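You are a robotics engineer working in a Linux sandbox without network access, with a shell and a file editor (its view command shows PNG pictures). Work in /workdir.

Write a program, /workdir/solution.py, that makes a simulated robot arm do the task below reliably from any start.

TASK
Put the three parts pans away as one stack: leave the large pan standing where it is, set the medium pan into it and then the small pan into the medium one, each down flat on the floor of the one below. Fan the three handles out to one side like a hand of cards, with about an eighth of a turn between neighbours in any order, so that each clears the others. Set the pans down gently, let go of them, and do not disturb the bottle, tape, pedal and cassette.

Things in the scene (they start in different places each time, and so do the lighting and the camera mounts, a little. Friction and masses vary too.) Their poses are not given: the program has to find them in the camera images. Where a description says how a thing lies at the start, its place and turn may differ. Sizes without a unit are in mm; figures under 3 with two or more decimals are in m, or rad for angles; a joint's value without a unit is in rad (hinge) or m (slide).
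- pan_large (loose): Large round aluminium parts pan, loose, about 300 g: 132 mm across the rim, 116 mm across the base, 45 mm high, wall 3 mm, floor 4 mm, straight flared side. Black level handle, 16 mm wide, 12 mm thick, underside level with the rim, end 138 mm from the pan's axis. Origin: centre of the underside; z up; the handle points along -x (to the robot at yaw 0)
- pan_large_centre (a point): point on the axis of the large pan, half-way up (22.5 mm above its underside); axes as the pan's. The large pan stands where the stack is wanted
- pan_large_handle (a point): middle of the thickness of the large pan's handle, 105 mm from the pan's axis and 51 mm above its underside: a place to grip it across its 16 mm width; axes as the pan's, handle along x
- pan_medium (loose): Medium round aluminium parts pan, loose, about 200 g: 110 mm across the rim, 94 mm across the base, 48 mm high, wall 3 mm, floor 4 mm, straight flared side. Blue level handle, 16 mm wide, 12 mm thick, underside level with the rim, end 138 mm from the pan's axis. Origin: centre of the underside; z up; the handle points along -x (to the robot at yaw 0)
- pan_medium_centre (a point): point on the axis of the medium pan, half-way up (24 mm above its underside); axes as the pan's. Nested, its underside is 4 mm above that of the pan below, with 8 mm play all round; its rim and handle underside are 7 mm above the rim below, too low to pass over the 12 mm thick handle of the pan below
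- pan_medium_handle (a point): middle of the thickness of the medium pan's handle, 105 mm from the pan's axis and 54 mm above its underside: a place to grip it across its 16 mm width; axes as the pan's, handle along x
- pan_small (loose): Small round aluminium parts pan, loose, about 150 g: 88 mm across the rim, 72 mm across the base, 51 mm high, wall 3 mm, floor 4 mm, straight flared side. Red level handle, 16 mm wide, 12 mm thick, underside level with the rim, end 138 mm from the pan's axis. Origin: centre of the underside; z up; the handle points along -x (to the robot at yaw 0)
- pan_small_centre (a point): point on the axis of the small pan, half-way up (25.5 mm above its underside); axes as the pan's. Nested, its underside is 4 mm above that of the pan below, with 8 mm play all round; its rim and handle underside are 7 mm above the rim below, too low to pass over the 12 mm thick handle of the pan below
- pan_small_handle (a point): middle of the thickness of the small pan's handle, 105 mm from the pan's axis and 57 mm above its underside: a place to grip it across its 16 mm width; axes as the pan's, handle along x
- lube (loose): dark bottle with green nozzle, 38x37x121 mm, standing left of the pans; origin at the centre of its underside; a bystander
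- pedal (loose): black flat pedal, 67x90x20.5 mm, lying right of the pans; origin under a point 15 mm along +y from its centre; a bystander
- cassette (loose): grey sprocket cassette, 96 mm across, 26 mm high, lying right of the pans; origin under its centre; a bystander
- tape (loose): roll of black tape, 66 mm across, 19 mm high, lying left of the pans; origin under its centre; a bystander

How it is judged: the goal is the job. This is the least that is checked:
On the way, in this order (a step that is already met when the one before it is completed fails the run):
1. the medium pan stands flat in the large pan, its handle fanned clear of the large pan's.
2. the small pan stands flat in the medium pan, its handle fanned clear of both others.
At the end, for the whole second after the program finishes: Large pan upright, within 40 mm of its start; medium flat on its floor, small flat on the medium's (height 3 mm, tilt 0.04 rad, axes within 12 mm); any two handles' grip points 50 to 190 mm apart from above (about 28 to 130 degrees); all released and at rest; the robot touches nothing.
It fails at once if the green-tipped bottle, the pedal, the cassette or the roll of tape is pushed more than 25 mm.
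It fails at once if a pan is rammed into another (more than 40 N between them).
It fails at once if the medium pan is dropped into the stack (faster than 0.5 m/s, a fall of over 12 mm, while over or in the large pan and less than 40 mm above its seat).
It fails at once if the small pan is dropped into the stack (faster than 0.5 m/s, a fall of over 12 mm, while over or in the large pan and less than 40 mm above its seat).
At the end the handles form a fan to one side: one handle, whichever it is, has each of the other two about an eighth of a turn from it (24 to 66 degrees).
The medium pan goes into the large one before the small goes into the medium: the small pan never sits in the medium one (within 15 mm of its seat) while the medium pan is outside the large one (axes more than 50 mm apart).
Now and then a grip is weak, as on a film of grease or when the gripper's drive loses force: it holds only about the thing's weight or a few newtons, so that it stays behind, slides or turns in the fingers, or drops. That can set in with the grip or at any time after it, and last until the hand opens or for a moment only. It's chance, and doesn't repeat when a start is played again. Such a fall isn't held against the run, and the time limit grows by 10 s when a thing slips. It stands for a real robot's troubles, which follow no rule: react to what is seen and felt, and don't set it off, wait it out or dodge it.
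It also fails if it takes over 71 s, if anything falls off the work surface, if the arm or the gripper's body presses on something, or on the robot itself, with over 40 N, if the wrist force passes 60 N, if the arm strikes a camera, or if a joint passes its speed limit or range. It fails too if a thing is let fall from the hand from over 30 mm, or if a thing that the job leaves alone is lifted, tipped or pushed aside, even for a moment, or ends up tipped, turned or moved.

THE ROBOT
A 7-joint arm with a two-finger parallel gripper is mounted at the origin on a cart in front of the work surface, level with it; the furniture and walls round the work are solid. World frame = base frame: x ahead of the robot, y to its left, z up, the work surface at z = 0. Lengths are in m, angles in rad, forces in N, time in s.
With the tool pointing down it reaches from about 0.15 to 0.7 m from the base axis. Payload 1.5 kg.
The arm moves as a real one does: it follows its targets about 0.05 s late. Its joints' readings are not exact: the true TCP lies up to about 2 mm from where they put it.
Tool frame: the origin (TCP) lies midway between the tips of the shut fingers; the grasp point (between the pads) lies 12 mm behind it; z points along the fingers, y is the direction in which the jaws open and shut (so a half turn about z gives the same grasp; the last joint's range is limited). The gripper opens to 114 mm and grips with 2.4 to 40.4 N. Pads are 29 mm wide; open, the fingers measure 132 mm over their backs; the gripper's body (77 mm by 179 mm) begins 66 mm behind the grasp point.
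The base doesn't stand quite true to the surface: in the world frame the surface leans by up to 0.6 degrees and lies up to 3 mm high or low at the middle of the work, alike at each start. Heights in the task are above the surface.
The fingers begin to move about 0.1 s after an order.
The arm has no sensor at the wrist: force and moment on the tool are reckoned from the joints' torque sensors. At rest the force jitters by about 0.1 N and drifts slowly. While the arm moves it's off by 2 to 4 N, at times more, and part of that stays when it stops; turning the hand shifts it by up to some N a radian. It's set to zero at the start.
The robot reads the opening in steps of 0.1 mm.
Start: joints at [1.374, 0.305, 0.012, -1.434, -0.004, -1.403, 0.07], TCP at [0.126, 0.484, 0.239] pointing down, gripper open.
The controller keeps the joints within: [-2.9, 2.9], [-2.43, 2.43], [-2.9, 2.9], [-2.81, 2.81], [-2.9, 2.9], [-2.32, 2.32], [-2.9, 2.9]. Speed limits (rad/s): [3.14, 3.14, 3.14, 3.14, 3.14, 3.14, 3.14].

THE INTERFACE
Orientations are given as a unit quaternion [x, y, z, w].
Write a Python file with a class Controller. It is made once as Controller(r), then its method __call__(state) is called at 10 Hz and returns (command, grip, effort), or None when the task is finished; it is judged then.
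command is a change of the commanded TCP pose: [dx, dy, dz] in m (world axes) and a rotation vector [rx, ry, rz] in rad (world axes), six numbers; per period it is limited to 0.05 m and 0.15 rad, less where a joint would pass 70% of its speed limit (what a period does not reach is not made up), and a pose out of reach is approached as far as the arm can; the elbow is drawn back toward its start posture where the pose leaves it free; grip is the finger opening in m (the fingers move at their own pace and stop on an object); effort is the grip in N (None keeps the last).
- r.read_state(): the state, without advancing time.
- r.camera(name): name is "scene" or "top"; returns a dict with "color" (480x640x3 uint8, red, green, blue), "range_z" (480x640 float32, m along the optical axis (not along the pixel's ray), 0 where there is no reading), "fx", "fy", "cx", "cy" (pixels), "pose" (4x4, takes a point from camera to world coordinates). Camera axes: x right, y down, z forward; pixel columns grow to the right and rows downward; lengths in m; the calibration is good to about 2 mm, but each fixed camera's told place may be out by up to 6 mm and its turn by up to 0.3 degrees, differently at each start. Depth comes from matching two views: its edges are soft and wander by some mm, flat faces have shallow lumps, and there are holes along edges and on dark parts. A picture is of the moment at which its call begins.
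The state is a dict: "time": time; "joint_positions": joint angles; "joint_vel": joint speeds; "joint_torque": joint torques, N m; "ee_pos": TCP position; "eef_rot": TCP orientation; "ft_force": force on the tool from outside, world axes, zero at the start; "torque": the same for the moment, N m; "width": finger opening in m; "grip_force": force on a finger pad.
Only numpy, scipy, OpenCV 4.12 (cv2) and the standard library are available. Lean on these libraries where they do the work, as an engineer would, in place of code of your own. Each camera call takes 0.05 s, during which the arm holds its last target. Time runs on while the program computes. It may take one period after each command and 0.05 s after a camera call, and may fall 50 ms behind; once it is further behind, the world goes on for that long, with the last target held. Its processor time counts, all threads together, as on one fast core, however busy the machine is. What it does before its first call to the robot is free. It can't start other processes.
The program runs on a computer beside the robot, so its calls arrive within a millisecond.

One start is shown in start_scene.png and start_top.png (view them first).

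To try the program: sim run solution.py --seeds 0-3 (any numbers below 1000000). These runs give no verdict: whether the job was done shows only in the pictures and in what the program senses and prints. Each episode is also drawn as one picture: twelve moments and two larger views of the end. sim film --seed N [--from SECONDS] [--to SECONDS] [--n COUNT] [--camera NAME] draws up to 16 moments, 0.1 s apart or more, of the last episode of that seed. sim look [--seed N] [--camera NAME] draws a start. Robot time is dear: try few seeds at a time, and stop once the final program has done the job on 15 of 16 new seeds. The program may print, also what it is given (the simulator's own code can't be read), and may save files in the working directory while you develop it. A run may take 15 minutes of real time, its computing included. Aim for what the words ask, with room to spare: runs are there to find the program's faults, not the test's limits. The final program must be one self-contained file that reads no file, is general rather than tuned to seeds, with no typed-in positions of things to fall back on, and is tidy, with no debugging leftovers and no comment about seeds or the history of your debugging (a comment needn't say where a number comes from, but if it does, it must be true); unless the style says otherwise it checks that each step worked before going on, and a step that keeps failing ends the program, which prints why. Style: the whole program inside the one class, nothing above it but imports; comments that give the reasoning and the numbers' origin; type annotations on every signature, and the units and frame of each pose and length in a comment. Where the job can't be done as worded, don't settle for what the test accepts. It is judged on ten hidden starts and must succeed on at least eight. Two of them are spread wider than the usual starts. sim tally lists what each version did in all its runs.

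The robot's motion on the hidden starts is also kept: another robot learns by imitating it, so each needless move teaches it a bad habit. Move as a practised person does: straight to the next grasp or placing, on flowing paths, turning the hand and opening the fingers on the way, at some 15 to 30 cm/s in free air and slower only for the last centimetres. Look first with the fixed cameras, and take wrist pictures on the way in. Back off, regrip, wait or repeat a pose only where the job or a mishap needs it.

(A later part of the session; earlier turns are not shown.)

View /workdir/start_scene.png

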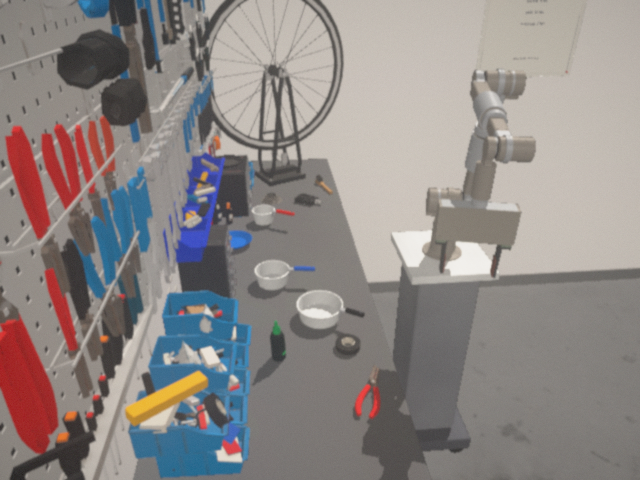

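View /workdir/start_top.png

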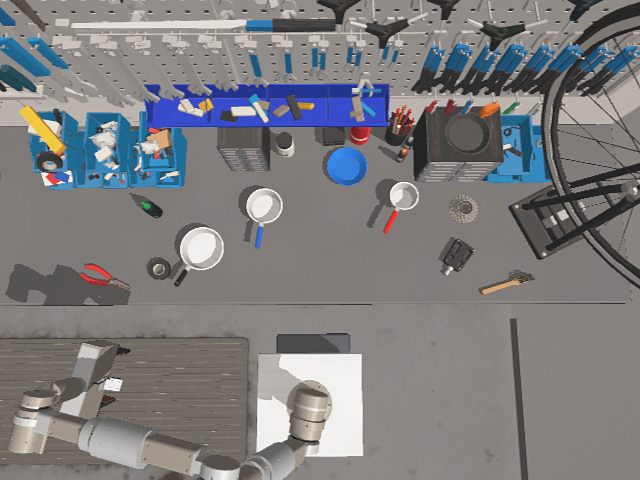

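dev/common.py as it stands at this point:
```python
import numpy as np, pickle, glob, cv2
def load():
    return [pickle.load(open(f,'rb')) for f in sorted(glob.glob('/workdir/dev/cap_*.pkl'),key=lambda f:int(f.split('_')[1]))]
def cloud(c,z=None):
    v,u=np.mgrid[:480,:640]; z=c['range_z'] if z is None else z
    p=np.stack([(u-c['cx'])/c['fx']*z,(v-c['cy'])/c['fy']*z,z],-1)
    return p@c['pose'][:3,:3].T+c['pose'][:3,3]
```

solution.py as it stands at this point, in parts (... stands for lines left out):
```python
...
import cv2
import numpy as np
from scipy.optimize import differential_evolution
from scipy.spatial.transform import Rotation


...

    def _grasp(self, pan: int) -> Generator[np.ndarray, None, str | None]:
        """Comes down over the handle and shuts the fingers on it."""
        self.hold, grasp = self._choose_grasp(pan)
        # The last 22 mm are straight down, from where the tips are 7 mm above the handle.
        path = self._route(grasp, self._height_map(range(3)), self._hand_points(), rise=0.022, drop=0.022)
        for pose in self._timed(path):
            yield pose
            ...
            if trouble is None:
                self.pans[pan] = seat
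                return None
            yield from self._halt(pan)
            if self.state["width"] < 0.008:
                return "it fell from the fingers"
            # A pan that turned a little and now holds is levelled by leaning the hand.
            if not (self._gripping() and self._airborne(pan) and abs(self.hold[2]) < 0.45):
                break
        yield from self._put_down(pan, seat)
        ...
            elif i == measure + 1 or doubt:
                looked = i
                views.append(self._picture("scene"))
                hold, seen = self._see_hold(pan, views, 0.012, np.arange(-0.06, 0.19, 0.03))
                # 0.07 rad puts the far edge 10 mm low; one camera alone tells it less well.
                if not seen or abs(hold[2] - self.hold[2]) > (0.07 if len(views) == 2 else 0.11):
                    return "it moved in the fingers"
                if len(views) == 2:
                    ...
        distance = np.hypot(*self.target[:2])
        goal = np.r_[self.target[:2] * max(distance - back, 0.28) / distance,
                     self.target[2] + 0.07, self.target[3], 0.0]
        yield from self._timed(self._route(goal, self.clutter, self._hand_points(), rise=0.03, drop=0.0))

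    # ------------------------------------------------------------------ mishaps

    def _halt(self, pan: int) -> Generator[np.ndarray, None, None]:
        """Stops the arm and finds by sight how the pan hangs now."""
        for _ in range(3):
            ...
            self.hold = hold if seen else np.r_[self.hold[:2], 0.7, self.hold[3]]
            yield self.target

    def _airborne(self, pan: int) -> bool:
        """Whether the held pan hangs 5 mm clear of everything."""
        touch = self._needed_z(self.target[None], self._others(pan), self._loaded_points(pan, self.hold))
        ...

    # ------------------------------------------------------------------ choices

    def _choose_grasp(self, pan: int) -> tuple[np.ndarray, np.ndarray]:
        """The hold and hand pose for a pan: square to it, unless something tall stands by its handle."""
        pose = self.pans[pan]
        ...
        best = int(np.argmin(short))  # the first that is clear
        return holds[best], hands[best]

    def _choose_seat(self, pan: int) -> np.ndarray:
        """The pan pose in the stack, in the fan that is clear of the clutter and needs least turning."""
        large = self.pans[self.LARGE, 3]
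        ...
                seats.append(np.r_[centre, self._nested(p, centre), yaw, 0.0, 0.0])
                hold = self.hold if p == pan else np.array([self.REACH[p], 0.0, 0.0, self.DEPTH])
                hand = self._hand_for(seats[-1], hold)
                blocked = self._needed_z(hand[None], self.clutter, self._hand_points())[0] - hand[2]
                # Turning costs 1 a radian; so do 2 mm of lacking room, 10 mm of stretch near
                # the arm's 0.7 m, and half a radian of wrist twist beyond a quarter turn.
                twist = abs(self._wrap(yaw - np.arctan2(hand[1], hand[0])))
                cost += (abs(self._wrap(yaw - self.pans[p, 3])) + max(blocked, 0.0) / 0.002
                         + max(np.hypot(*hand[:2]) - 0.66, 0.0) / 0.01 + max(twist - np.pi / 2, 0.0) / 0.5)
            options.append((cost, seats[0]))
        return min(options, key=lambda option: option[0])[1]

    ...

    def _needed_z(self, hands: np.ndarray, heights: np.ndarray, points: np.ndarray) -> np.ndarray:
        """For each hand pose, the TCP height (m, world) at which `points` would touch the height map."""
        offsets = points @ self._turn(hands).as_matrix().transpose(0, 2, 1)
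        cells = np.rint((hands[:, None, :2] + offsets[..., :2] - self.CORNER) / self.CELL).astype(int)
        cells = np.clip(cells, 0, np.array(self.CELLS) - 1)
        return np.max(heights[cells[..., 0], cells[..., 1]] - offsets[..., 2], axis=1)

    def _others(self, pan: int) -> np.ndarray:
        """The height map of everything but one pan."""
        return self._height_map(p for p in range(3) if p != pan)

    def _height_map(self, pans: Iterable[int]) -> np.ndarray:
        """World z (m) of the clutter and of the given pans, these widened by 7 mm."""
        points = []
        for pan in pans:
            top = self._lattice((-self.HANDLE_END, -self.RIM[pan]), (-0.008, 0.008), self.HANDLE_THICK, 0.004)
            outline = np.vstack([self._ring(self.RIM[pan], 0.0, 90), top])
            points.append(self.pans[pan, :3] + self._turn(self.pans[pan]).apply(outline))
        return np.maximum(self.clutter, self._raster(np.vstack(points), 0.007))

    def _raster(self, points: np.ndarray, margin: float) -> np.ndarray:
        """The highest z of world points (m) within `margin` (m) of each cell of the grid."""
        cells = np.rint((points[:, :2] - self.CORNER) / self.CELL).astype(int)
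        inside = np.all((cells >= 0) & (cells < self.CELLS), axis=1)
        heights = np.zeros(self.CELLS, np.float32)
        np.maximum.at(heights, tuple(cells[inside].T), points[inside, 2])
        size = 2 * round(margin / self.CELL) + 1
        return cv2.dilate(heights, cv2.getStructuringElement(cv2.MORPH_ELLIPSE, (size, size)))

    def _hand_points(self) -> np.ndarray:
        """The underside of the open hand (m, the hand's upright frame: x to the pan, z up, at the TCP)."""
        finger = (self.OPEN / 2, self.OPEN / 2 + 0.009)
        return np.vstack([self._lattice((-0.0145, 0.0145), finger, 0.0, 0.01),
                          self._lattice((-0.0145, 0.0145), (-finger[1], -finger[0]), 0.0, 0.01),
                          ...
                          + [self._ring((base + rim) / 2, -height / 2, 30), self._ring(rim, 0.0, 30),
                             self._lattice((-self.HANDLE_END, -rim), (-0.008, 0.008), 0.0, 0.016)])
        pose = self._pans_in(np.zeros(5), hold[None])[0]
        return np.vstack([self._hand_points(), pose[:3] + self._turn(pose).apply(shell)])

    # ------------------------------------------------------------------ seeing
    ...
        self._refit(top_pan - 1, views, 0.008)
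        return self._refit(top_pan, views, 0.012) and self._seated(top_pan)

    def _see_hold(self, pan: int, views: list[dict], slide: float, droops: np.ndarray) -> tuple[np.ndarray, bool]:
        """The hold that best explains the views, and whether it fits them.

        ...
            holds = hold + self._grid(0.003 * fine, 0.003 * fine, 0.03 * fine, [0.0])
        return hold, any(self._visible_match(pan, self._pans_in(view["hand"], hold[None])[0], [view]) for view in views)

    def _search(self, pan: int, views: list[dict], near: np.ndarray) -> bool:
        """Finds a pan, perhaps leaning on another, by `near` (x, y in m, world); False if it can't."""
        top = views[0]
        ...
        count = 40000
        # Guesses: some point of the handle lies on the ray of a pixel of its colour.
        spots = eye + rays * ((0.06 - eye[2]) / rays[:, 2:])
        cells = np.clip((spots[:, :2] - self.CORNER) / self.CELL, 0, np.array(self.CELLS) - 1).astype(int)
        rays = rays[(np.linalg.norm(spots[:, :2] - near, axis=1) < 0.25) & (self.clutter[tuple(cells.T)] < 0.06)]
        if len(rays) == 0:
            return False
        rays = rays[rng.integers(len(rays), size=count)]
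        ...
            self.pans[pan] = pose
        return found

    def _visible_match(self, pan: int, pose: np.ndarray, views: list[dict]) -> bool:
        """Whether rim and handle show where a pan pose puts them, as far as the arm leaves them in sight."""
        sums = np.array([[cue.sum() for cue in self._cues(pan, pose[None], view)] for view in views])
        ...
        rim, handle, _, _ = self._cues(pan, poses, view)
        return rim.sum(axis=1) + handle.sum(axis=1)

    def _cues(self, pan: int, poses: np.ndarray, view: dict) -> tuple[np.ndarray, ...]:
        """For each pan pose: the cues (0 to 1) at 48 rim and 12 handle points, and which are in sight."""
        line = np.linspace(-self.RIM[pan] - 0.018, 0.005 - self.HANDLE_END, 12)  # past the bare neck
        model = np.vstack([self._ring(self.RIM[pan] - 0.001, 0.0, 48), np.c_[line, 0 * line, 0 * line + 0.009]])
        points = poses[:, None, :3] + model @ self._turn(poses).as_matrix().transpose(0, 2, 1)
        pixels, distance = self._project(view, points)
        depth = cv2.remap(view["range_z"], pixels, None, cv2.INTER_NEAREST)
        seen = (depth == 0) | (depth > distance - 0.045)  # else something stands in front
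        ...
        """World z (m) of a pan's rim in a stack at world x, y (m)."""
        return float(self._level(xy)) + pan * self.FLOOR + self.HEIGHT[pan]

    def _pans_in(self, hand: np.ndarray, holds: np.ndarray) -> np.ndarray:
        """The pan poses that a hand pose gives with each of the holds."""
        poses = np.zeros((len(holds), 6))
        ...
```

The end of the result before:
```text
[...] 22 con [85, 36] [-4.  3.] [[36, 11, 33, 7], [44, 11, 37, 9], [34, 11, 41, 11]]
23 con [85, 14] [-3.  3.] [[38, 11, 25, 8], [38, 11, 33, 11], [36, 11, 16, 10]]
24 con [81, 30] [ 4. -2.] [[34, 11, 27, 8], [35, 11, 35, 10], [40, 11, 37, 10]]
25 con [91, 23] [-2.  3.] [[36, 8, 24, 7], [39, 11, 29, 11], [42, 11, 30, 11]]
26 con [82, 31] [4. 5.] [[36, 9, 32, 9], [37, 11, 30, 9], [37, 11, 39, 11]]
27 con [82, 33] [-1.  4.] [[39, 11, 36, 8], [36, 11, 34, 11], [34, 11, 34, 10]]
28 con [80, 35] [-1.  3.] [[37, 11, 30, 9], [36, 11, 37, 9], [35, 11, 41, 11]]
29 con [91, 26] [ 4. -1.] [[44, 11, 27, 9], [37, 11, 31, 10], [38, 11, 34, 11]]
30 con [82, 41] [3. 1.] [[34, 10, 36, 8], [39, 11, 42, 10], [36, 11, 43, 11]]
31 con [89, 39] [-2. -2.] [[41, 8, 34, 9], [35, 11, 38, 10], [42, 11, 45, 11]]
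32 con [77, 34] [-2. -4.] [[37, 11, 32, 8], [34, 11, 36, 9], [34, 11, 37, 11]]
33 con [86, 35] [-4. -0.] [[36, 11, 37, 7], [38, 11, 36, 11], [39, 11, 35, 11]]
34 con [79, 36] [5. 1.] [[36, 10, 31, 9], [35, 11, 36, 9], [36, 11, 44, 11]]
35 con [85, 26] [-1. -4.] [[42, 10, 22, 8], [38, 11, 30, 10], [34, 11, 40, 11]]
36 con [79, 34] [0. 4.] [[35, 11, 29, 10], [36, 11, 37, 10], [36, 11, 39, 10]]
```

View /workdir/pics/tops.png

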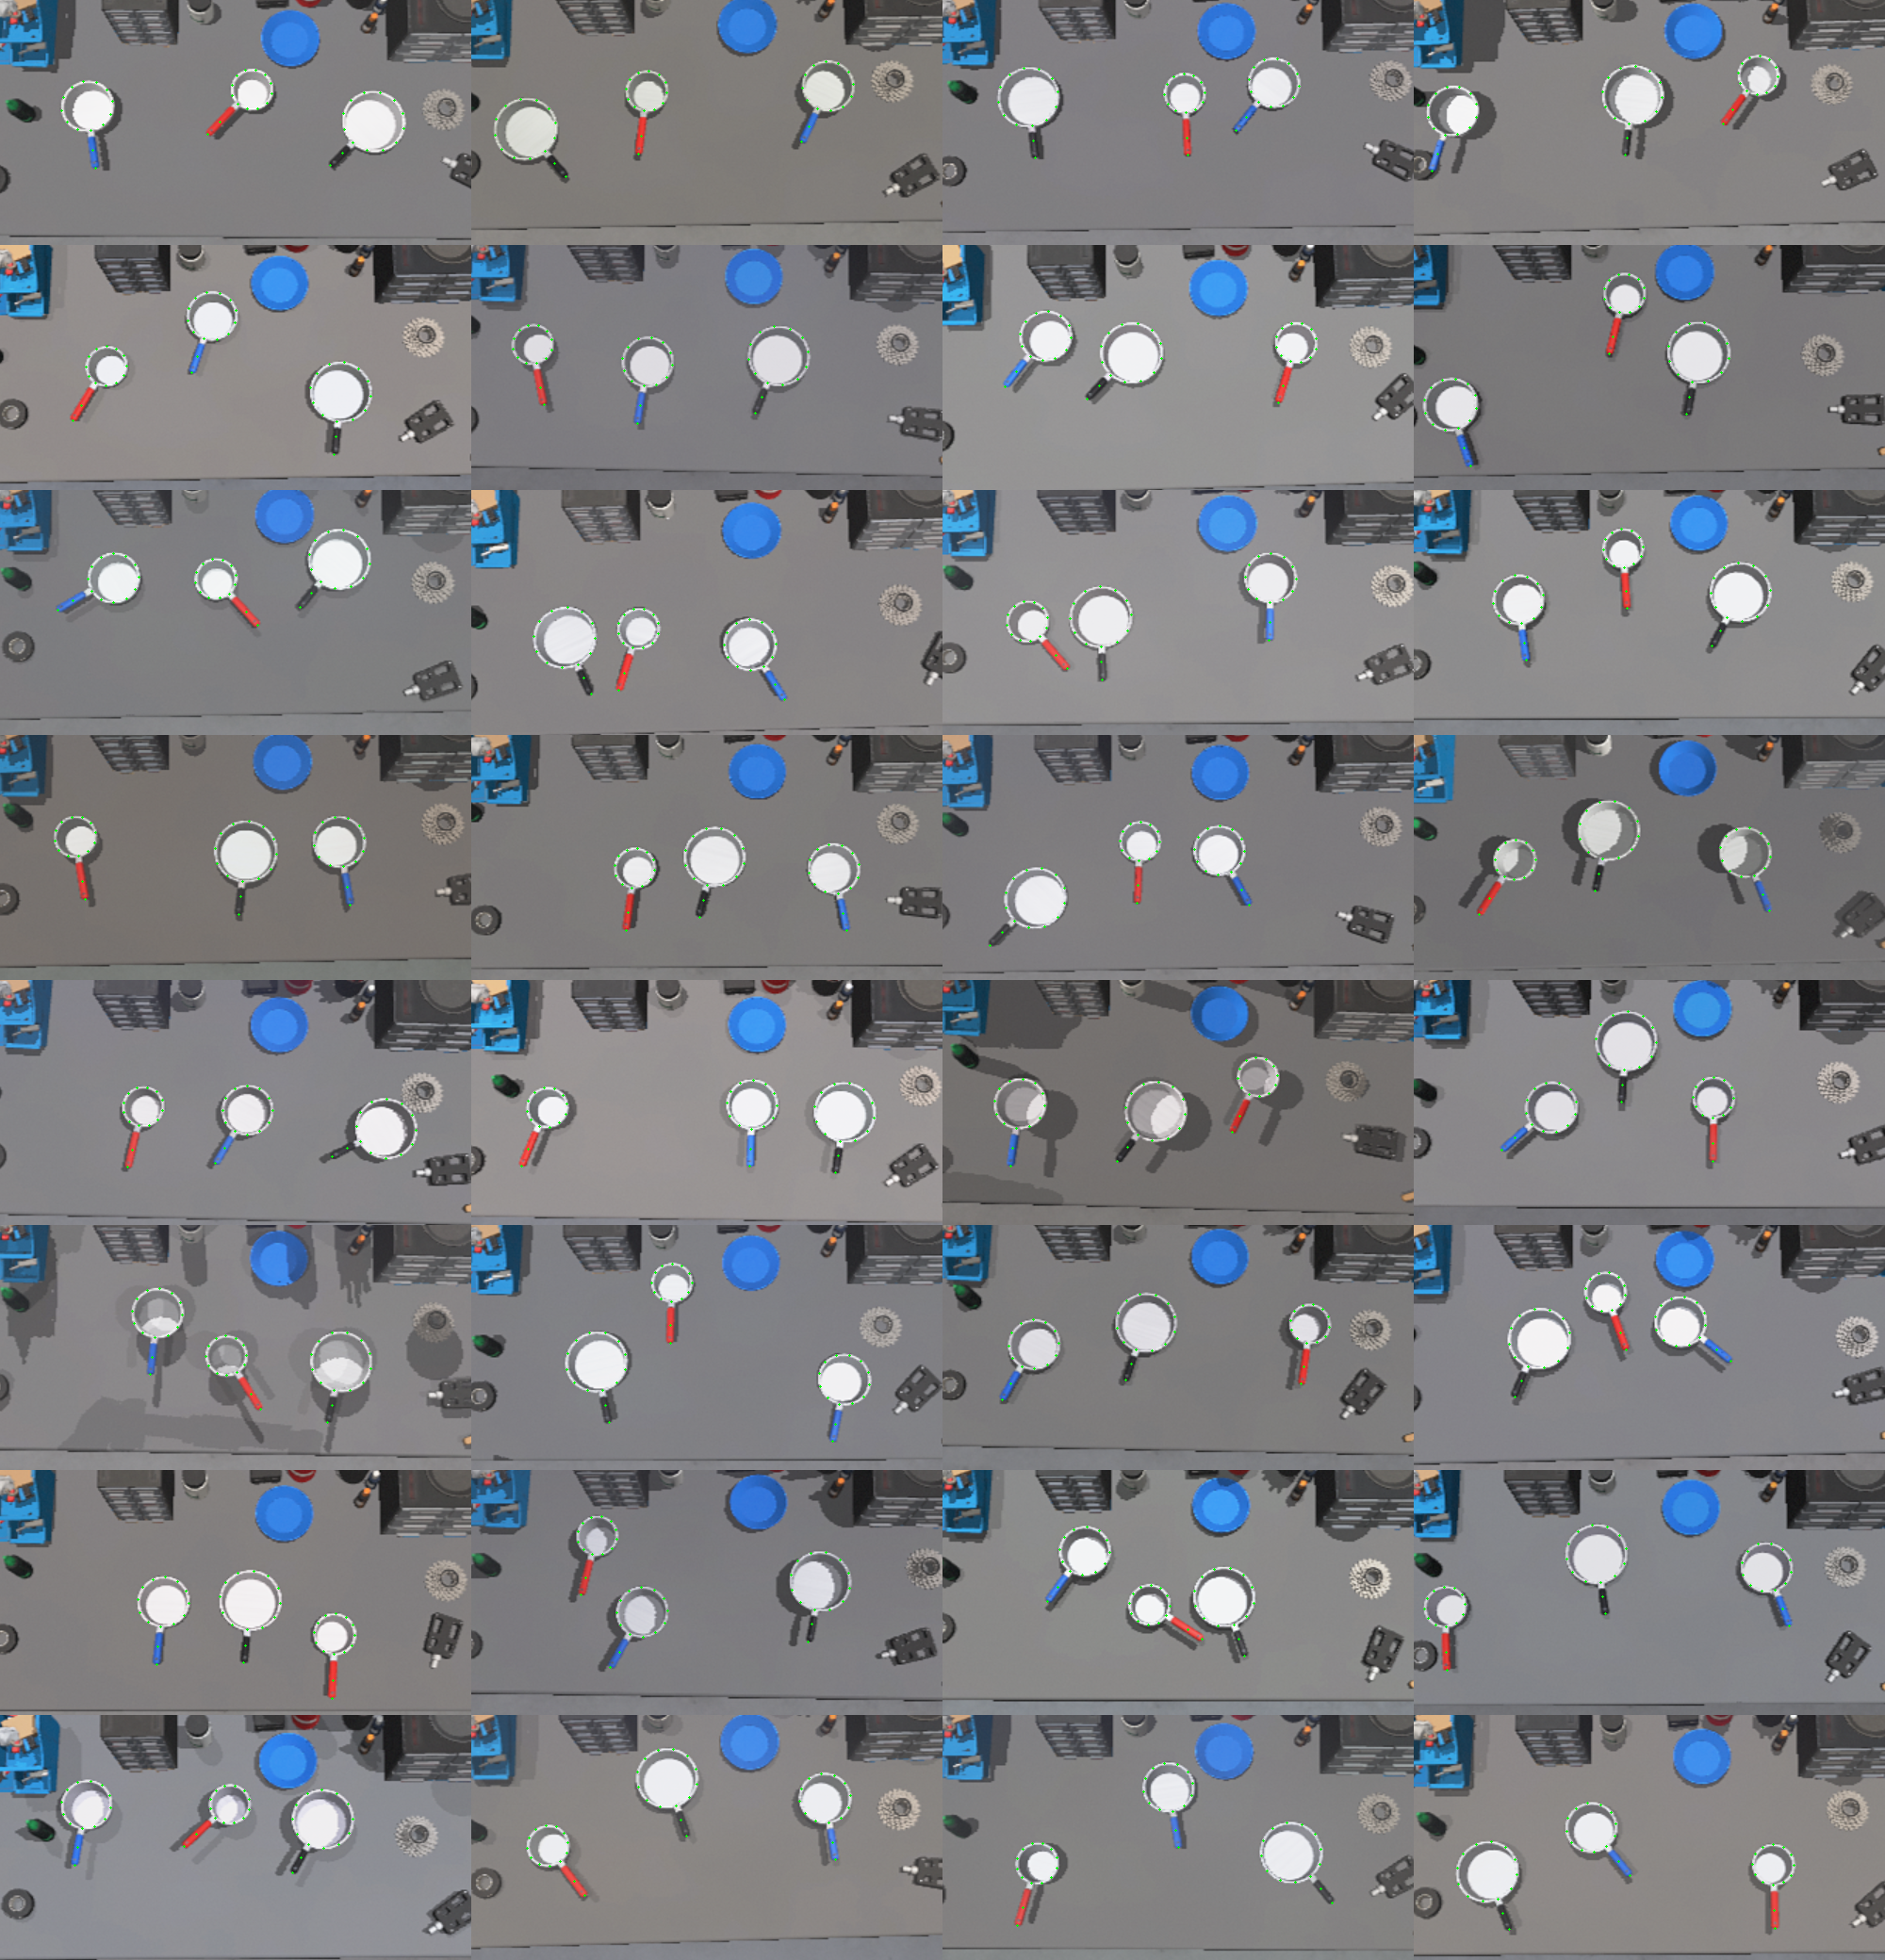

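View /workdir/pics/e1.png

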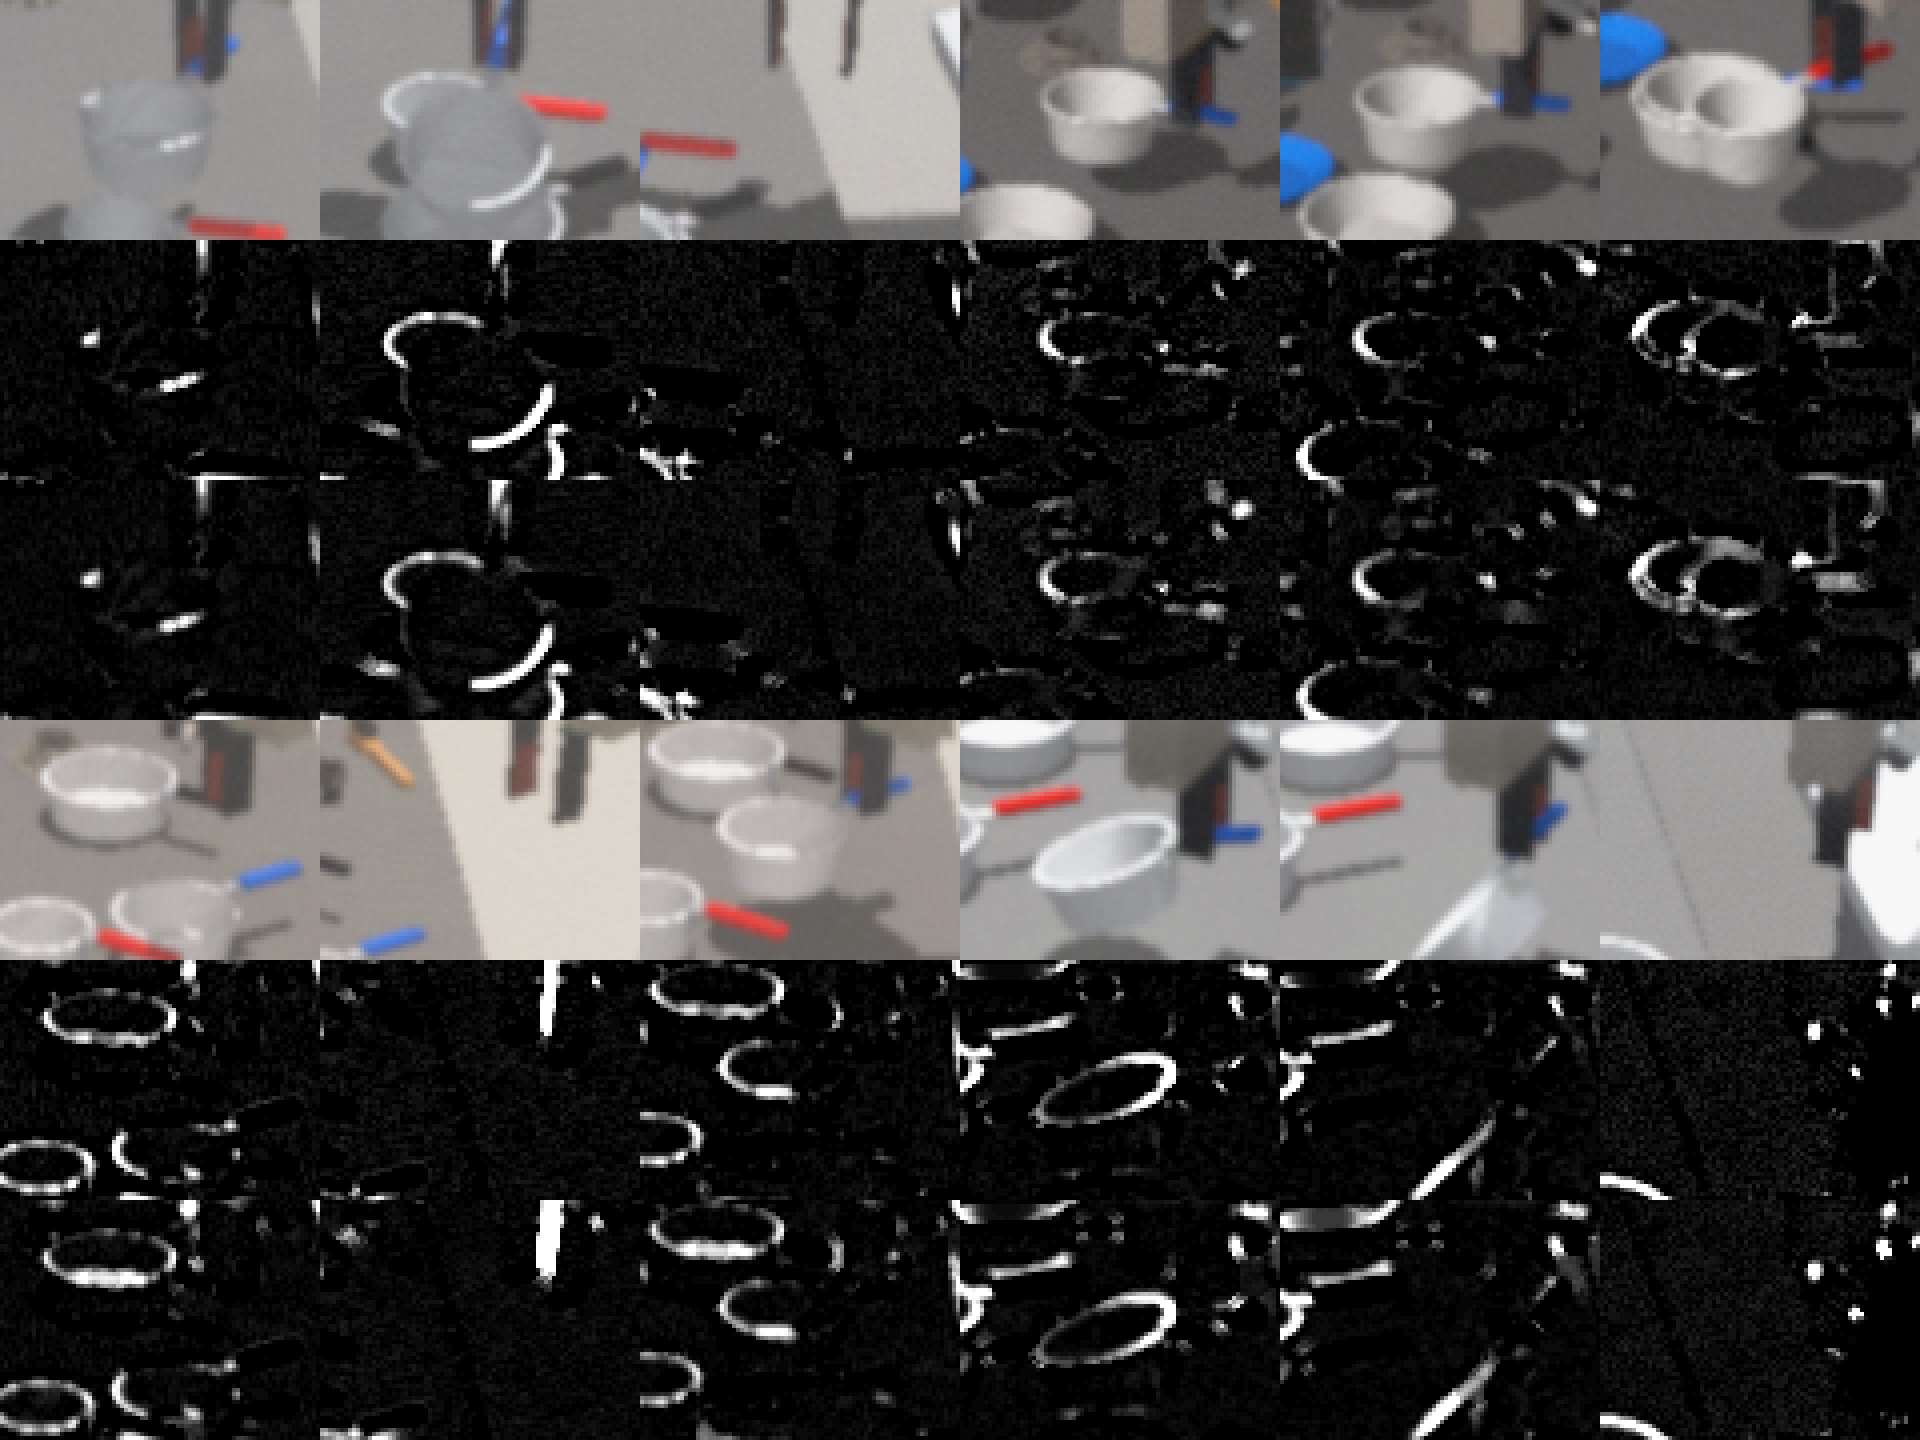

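```bash
cd /workdir; python3 - <<'E'
s=open('solution.py').read()
def rep(a,b):
    global s
    assert s.count(a)==1,a
    s=s.replace(a,b)
def between(a,b,new):
    global s
    i=s.index(a);j=s.index(b,i);s=s[:i]+new+s[j:]
rep("from scipy.spatial.transform","from scipy.spatial.distance import cdist\nfrom scipy.spatial.transform")
# in-hand look
rep("""                hold, seen = self._see_hold(pan, views, 0.012, np.arange(-0.06, 0.19, 0.03))""","""                hold = self._see_hold(pan, views, 0.012)""")
rep("if not seen or abs(hold[2]","if abs(hold[2]")
between("    def _see_hold(","    def _search(",'''    def _see_hold(self, pan: int, views: list[dict], slide: float) -> np.ndarray:
        """The hold that best explains the views, if the pan may have slid out by `slide` (m)."""
        droops = np.r_[-0.09:0.3:0.03, 0.3:1.35:0.06]  # rad; at 1.2 the pan hangs plumb
        holds = self.hold + self._grid(np.arange(-0.012, slide + 1e-6, 0.003),
                                       np.linspace(-0.012, 0.012, 9), droops, [0.0])
        fine = np.linspace(-1, 1, 7)
        for _ in range(2):
            score = sum(self._evidence(pan, self._pans_in(view["hand"], holds), view) for view in views)
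            # The arm hides the rim, or its shadow does: without evidence the hold stays as it was.
            change = np.abs(holds - self.hold)
            score -= np.sum((change[:, :2] / [slide / 2, 0.006]) ** 2, axis=1) / 2
            score -= 4.0 * np.minimum(change[:, 2] / 0.15, 1.0)
            hold = self._peak(holds, score)
            holds = hold + self._grid(0.003 * fine, 0.003 * fine, 0.03 * fine, [0.0])
        return hold

''')
between("    def _halt(","    def _airborne",'''    def _halt(self, pan: int) -> Generator[np.ndarray, None, bool]:
        """Stops the arm and finds by sight how the pan hangs now; False if that stays in doubt."""
        for _ in range(3):
            yield self.target
        views = self._pictures()
        self.hold = self._see_hold(pan, views, self.HANDLE_END - self.hold[0])
        yield self.target
        return self._visible_match(pan, self._pans_in(views[0]["hand"], self.hold[None])[0], views, held=True)

''')
rep("            yield from self._halt(pan)\n","            seen = yield from self._halt(pan)\n")
rep("if not (self._gripping() and self._airborne","if not (seen and self._gripping() and self._airborne")
between("    def _visible_match(","    def _cues(",'''    def _visible_match(self, pan: int, pose: np.ndarray, views: list[dict], held: bool = False) -> bool:
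        """Whether a pan shows where a pan pose puts it, as far as the arm leaves it in sight.

        The top view comes first. The handle of a held pan is behind the fingers and is let off.
        """
        sums = np.array([[cue.sum() for cue in self._cues(pan, pose[None], view)] for view in views])
        rim, handle, rim_seen, handle_seen = sums.T
        # A plain rim scores 0.75 a point and a wrong place up to 0.25. The scene view is not
        # held to that by itself, since a rim in shadow all but vanishes from it.
        return bool(rim_seen.sum() >= 16 and rim.sum() > 0.33 * rim_seen.sum()
                    and (rim_seen[0] < 16 or rim[0] > 0.28 * rim_seen[0])
                    and (held or handle.sum() >= 0.45 * (handle_seen.sum() - 4)))

    def _evidence(self, pan: int, poses: np.ndarray, view: dict) -> np.ndarray:
        """For each pan pose, how many of the model's points a view bears out, less those it refutes."""
        rim, handle, _, _ = self._cues(pan, poses, view)
        # Depth is too soft to place a pan, but tells in any light where there is none: a ray
        # through these points inside it meets metal within 65 mm.
        pixels, distance = self._project(view, self._placed(self._ring(self.RIM[pan] / 2, -self.HEIGHT[pan] / 2, 12), poses))
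        empty = cv2.remap(view["range_z"], pixels, None, cv2.INTER_NEAREST) > distance + 0.065
        return rim.sum(axis=1) + handle.sum(axis=1) - empty.sum(axis=1)

''')
rep("""        points = poses[:, None, :3] + model @ self._turn(poses).as_matrix().transpose(0, 2, 1)
        pixels, distance = self._project(view, points)""","""        pixels, distance = self._project(view, self._placed(model, poses))""")
rep("""    def _pans_in(""",'''    def _placed(self, points: np.ndarray, poses: np.ndarray) -> np.ndarray:
        """Points of a hand's or pan's own frame in the world (m), once for each of the poses."""
        return poses[:, None, :3] + points @ self._turn(poses).as_matrix().transpose(0, 2, 1)

    def _pans_in(''')
between("        offsets = points @","    def _others",'''        placed = self._placed(points, hands)
        under = heights[tuple(np.moveaxis(self._cells(placed), -1, 0))]
        return hands[:, 2] + np.max(under - placed[..., 2], axis=1)

''')
between("        points = []\n        for pan in pans","    def _raster",'''        return np.maximum(self.clutter, self._raster(np.vstack([self._outline(pan) for pan in pans]), 0.007))

    def _outline(self, pan: int) -> np.ndarray:
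        """World points (m) on a pan's rim and on the top of its handle."""
        top = self._lattice((-self.HANDLE_END, -self.RIM[pan]), (-0.008, 0.008), self.HANDLE_THICK, 0.004)
        return self._placed(np.vstack([self._ring(self.RIM[pan], 0.0, 90), top]), self.pans[pan][None])[0]

    def _cells(self, points: np.ndarray) -> np.ndarray:
        """The grid cells (row, column) nearest to world points (m)."""
        return np.clip(np.rint((points[..., :2] - self.CORNER) / self.CELL).astype(int), 0, np.array(self.CELLS) - 1)

''')
between("        cells = np.rint((points[:, :2]","        size = 2","""        heights = np.zeros(self.CELLS, np.float32)
        np.maximum.at(heights, tuple(self._cells(points).T), points[:, 2])
""")
between("        cells = np.clip((spots","        if len(rays) == 0","""        free = self.clutter[tuple(self._cells(spots).T)] < 0.06  # not part of the fixed clutter
        rays = rays[free & (np.linalg.norm(spots[:, :2] - near, axis=1) < 0.3)]
""")
# grasp and fan choice
between("    def _choose_grasp(","    def _choose_seat",'''    def _choose_grasp(self, pan: int) -> np.ndarray:
        """Sets the hold and opening for a pan and returns the hand pose.

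        Where something stands close by the handle, the hand grips further out, opens less or leans.
        """
        pose, others = self.pans[pan], self._others(pan)
        along, side = self._turn(pose).inv().apply([*self.sight_error, 0.0])[:2]
        options = []
        for lean, opening, out in self._grid((0.0, 0.3, -0.3), (self.OPEN, 0.036), (0.0, 0.012, 0.024)):
            hold = np.array([self.REACH[pan] + out + along, side, lean, self.DEPTH])
            hand = self._hand_for(pose, hold)
            short = max(self._needed_z(hand[None], others, self._hand_points(opening))[0] - hand[2], 0.0)
            options.append((short, hold, opening, hand))
        _, self.hold, self.opening, hand = min(options, key=lambda option: option[0])  # the first that is clear
        return hand

''')
rep("self.hold, grasp = self._choose_grasp(pan)","grasp = self._choose_grasp(pan)")
rep("self._height_map(range(3)), self._hand_points(), rise=0.022, drop=0.022)","self._height_map(range(3)), self._hand_points(self.opening),\n                           rise=0.022, drop=0.022)")
rep("self.clutter, self._hand_points(), rise=0.03","self.clutter, self._hand_points(self.OPEN), rise=0.03")
rep("np.vstack([self._hand_points(), pose","np.vstack([self._hand_points(self.OPEN), pose")
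rep("""    def _hand_points(self) -> np.ndarray:
        \"\"\"The underside of the open hand (m, the hand's upright frame: x to the pan, z up, at the TCP).\"\"\"
        finger = (self.OPEN / 2, self.OPEN / 2 + 0.009)""","""    def _hand_points(self, opening: float) -> np.ndarray:
        \"\"\"The hand's underside at an opening (m, the hand's upright frame: x to the pan, z up, at the TCP).\"\"\"
        finger = (opening / 2, opening / 2 + 0.009)""")
between("                blocked = self._needed_z(hand[None], self.clutter","            options.append((cost","""                points = self._loaded_points(p, hold)
                blocked = self._needed_z(hand[None], self.clutter, points)[0] - hand[2]
                twist = abs(self._wrap(yaw - np.arctan2(hand[1], hand[0])))
                # Turning costs 1 a radian; so do 2 mm of lacking headroom, 10 mm of stretch near
                # the arm's 0.7 m, and half a radian of wrist twist beyond a quarter turn.
                cost += (abs(self._wrap(yaw - self.pans[p, 3])) + max(blocked, 0.0) / 0.002
                         + max(np.hypot(*hand[:2]) - 0.66, 0.0) / 0.01 + max(twist - np.pi / 2, 0.0) / 0.5)
                if p == self.MEDIUM:
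                    # Handle and fingers keep 25 mm from the small pan, which has yet to be fetched.
                    low = self._placed(points[(points[:, 0] < 0.02) & (points[:, 2] < 0.05)], hand[None])[0]
                    gap = cdist(low[:, :2], self._outline(self.SMALL)[:, :2]).min()
                    cost += max(0.025 - gap, 0.0) / 0.003
""")
open('solution.py','w').write(s)
s=open('dev/wrap.txt').read()
rep("h,seen=super()._see_hold(pan,views,*d)","t=time.process_time();h=super()._see_hold(pan,views,*d);seen='%.3fs'%(time.process_time()-t)")
rep("return h,seen","return h")
rep("s.t0=None;","s.p0=np.zeros((3,6));")
open('dev/wrap.txt','w').write(s)
E
cd dev; cat > off3.py <<'E'
import sys,time;sys.path.insert(0,'/workdir')
from common import *
from solution import Controller as C
np.set_printoptions(suppress=True,linewidth=200,precision=3)
class R:
    def __init__(s,d):s.d=d
    def read_state(s):return s.d['state']
    def camera(s,n):return s.d[n][0]
for k,d in enumerate(load()):
    c=C(R(d));c.state=d['state'];c.target=np.r_[c.HOME,1.318,0];k=k if k<8 else k+5;c._survey();o=[]
    for p in(1,2):
        t=time.process_time();g=c._choose_grasp(p);P=c._timed(c._route(g,c._height_map(range(3)),c._hand_points(c.opening),.022,.022));c.target=g;t1=time.process_time()-t;t=time.process_time()
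        sh=c._needed_z(g[None],c._others(p),c._hand_points(c.opening))[0]-g[2]
        seat=c._choose_seat(p);goal=c._hand_for(seat,c.hold);pts=c._loaded_points(p,c.hold)
        Q=c._timed(c._route(goal+[0,0,.006,0,0],c._others(p),pts,.015,.04,.018),end_speed=.022);t2=time.process_time()-t
        viol=(c._needed_z(Q,c._others(p),pts)-Q[:,2])[3:-5].max()
        o.append('h%s o%.0f short%4.0f turn%5.2f yaw%5.2f r%.2f top%3.0f/%3.0f viol%3.0f t%.2f %.2f'%(c.hold[[0,2]],c.opening*1e3,sh*1e3,seat[3]-c.pans[p,3],seat[3],np.hypot(*goal[:2]),P[len(P)//2,2]*1e3,Q[:,2].max()*1e3,viol*1e3,t1,t2));c.target=goal;c.pans[p]=seat
    print(k,' | '.join(o))
E
OMP_NUM_THREADS=1 python3 off3.py
```

```text
0 h[0.09 0.  ] o50 short -46 turn-0.18 yaw 0.01 r0.55 top141/137 viol-16 t0.01 0.01 | h[0.084 0.   ] o50 short -49 turn-0.82 yaw-1.56 r0.59 top103/128 viol-17 t0.01 0.01
1 h[0.09 0.  ] o50 short -45 turn-0.39 yaw-0.86 r0.63 top155/137 viol-11 t0.01 0.02 | h[0.084 0.   ] o50 short -49 turn 0.04 yaw-0.08 r0.57 top105/130 viol-16 t0.01 0.01
2 h[0.09 0.  ] o50 short -47 turn 0.05 yaw-0.63 r0.64 top159/125 viol-18 t0.01 0.01 | h[0.084 0.   ] o50 short -49 turn 0.90 yaw 0.94 r0.60 top104/128 viol-17 t0.01 0.01
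3 h[0.09 0.  ] o50 short -19 turn 0.94 yaw 0.65 r0.53 top148/119 viol-16 t0.01 0.01 | h[0.084 0.   ] o50 short -48 turn-0.26 yaw-0.92 r0.55 top105/141 viol-17 t0.01 0.01
4 h[0.09 0.  ] o50 short -47 turn 0.96 yaw 0.63 r0.51 top155/117 viol-17 t0.01 0.01 | h[0.084 0.   ] o50 short -20 turn-0.43 yaw-0.94 r0.47 top104/127 viol-14 t0.01 0.01
5 h[0.09 0.  ] o50 short -45 turn-1.05 yaw-1.16 r0.53 top150/131 viol-19 t0.01 0.01 | h[0.084 0.   ] o50 short -27 turn 0.15 yaw 0.41 r0.53 top104/141 viol-10 t0.01 0.01
6 h[0.09 0.  ] o50 short -22 turn-0.90 yaw-1.54 r0.61 top153/131 viol-21 t0.01 0.01 | h[0.084 0.   ] o50 short -49 turn 0.38 yaw 0.03 r0.51 top105/129 viol-15 t0.01 0.01
7 h[0.09 0.  ] o50 short -45 turn 0.21 yaw 0.56 r0.52 top127/138 viol-23 t0.01 0.01 | h[0.084 0.   ] o50 short -50 turn-0.77 yaw-1.01 r0.52 top104/128 viol-20 t0.01 0.01
13 h[0.09 0.  ] o50 short -18 turn-0.46 yaw-1.49 r0.64 top157/137 viol-17 t0.01 0.01 | h[0.084 0.   ] o50 short -49 turn-0.62 yaw 0.08 r0.60 top105/141 viol-12 t0.01 0.01
14 h[0.09 0.  ] o50 short -45 turn-0.84 yaw-0.33 r0.53 top152/136 viol-23 t0.01 0.01 | h[0.084 0.   ] o50 short -48 turn-0.82 yaw-1.11 r0.60 top102/128 viol-18 t0.01 0.01
15 h[0.09 0.  ] o50 short -45 turn 1.67 yaw 1.62 r0.53 top157/119 viol-18 t0.01 0.02 | h[0.084 0.   ] o50 short -49 turn 0.11 yaw 0.83 r0.48 top104/129 viol-17 t0.01 0.01
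16 h[0.09 0.  ] o50 short -45 turn 0.12 yaw 0.30 r0.54 top140/138 viol-18 t0.01 0.01 | h[0.084 0.   ] o50 short -50 turn 1.01 yaw 1.08 r0.61 top105/129 viol-15 t0.01 0.01
17 h[0.09 0.  ] o50 short -45 turn-1.03 yaw-0.91 r0.48 top155/118 viol-18 t0.01 0.01 | h[0.084 0.   ] o50 short -49 turn 0.47 yaw 0.66 r0.48 top104/140 viol-17 t0.01 0.01
18 h[0.09 0.  ] o50 short -44 turn 0.39 yaw 0.54 r0.47 top155/118 viol-18 t0.01 0.01 | h[0.084 0.   ] o50 short -49 turn-0.92 yaw-1.03 r0.50 top103/128 viol-20 t0.01 0.01
19 h[0.09 0.  ] o50 short -45 turn 0.38 yaw 0.84 r0.46 top156/137 viol-24 t0.01 0.01 | h[0.084 0.   ] o50 short -21 turn 0.10 yaw 0.06 r0.48 top102/129 viol-17 t0.01 0.01
20 h[0.09 0.  ] o50 short -46 turn 0.24 yaw 0.57 r0.52 top156/119 viol-18 t0.01 0.01 | h[0.084 0.   ] o50 short -25 turn-0.45 yaw-1.00 r0.56 top104/128 viol-17 t0.01 0.01
21 h[0.09 0.  ] o50 short -45 turn 0.21 yaw-0.29 r0.54 top150/128 viol-10 t0.01 0.01 | h[0.084 0.   ] o50 short -49 turn 0.67 yaw 0.50 r0.59 top104/131 viol-15 t0.01 0.01
22 h[0.09 0.  ] o50 short -45 turn 0.64 yaw 0.60 r0.59 top155/118 viol-19 t0.01 0.01 | h[0.084 0.   ] o50 short -29 turn-0.63 yaw-0.97 r0.54 top104/127 viol-13 t0.01 0.01
23 h[0.09 0.  ] o50 short -23 turn 0.25 yaw 0.18 r0.42 top137/130 viol-17 t0.01 0.01 | h[0.084 0.   ] o50 short -49 turn-0.97 yaw-1.39 r0.50 top101/128 viol-16 t0.01 0.01
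24 h[0.09 0.  ] o50 short -46 turn-0.02 yaw-0.84 r0.61 top155/131 viol-19 t0.01 0.01 | h[0.084 0.   ] o50 short -48 turn 0.75 yaw 0.73 r0.60 top105/129 viol-17 t0.01 0.01
25 h[0.09 0.  ] o50 short -46 turn-0.95 yaw-1.01 r0.48 top150/124 viol-20 t0.01 0.01 | h[0.084 0.   ] o50 short -48 turn-0.01 yaw 0.56 r0.52 top104/140 viol-17 t0.01 0.01
26 h[0.09 0.  ] o50 short -44 turn-0.30 yaw-0.54 r0.51 top155/138 viol-23 t0.01 0.01 | h[0.084 0.   ] o50 short -50 turn 1.05 yaw 1.03 r0.49 top103/129 viol-19 t0.01 0.01
27 h[0.09 0.  ] o50 short -23 turn-0.64 yaw-1.08 r0.55 top143/130 viol-19 t0.01 0.01 | h[0.084 0.   ] o50 short -50 turn 0.64 yaw 0.49 r0.51 top104/128 viol-16 t0.01 0.01
28 h[0.09 0.  ] o50 short -46 turn 0.36 yaw 1.22 r0.54 top155/138 viol-21 t0.01 0.01 | h[0.084 0.   ] o50 short -50 turn 0.11 yaw 0.43 r0.51 top103/141 viol-21 t0.01 0.01
29 h[0.09 0.  ] o50 short -26 turn 0.76 yaw 0.69 r0.48 top144/118 viol-19 t0.01 0.01 | h[0.084 0.   ] o50 short -48 turn-0.81 yaw-0.89 r0.49 top103/140 viol-12 t0.01 0.01
30 h[0.09 0.  ] o50 short -21 turn-0.53 yaw-1.00 r0.54 top149/118 viol-17 t0.01 0.01 | h[0.084 0.   ] o50 short -23 turn 0.76 yaw 0.57 r0.57 top104/140 viol-10 t0.01 0.01
31 h[0.09 0.  ] o50 short -47 turn 1.68 yaw 1.10 r0.53 top150/124 viol-19 t0.01 0.01 | h[0.084 0.   ] o50 short -48 turn-1.45 yaw-0.47 r0.46 top101/128 viol-24 t0.01 0.01
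32 h[0.09 0.  ] o50 short -45 turn 0.63 yaw 0.95 r0.58 top156/120 viol-17 t0.01 0.01 | h[0.084 0.   ] o50 short -16 turn-0.72 yaw-0.62 r0.58 top105/130 viol-16 t0.01 0.01
33 h[0.102 0.3  ] o50 short -18 turn 0.40 yaw 0.26 r0.55 top147/138 viol-22 t0.01 0.01 | h[0.084 0.   ] o50 short -49 turn-0.50 yaw-1.31 r0.59 top108/129 viol-19 t0.01 0.01
34 h[0.09 0.  ] o50 short -47 turn-0.59 yaw-0.50 r0.59 top157/119 viol-17 t0.01 0.01 | h[0.084 0.   ] o50 short -47 turn 0.44 yaw 1.07 r0.62 top104/142 viol-17 t0.01 0.01
35 h[0.09 0.  ] o50 short -46 turn-0.31 yaw-0.14 r0.49 top156/117 viol-18 t0.01 0.01 | h[0.084 0.   ] o50 short -28 turn-0.68 yaw-0.92 r0.50 top103/127 viol-14 t0.01 0.01
36 h[0.09 0.  ] o50 short -45 turn 0.53 yaw 1.20 r0.52 top152/118 viol-18 t0.01 0.01 | h[0.084 0.   ] o50 short -48 turn-0.34 yaw-0.37 r0.55 top104/140 viol-19 t0.01 0.01
```

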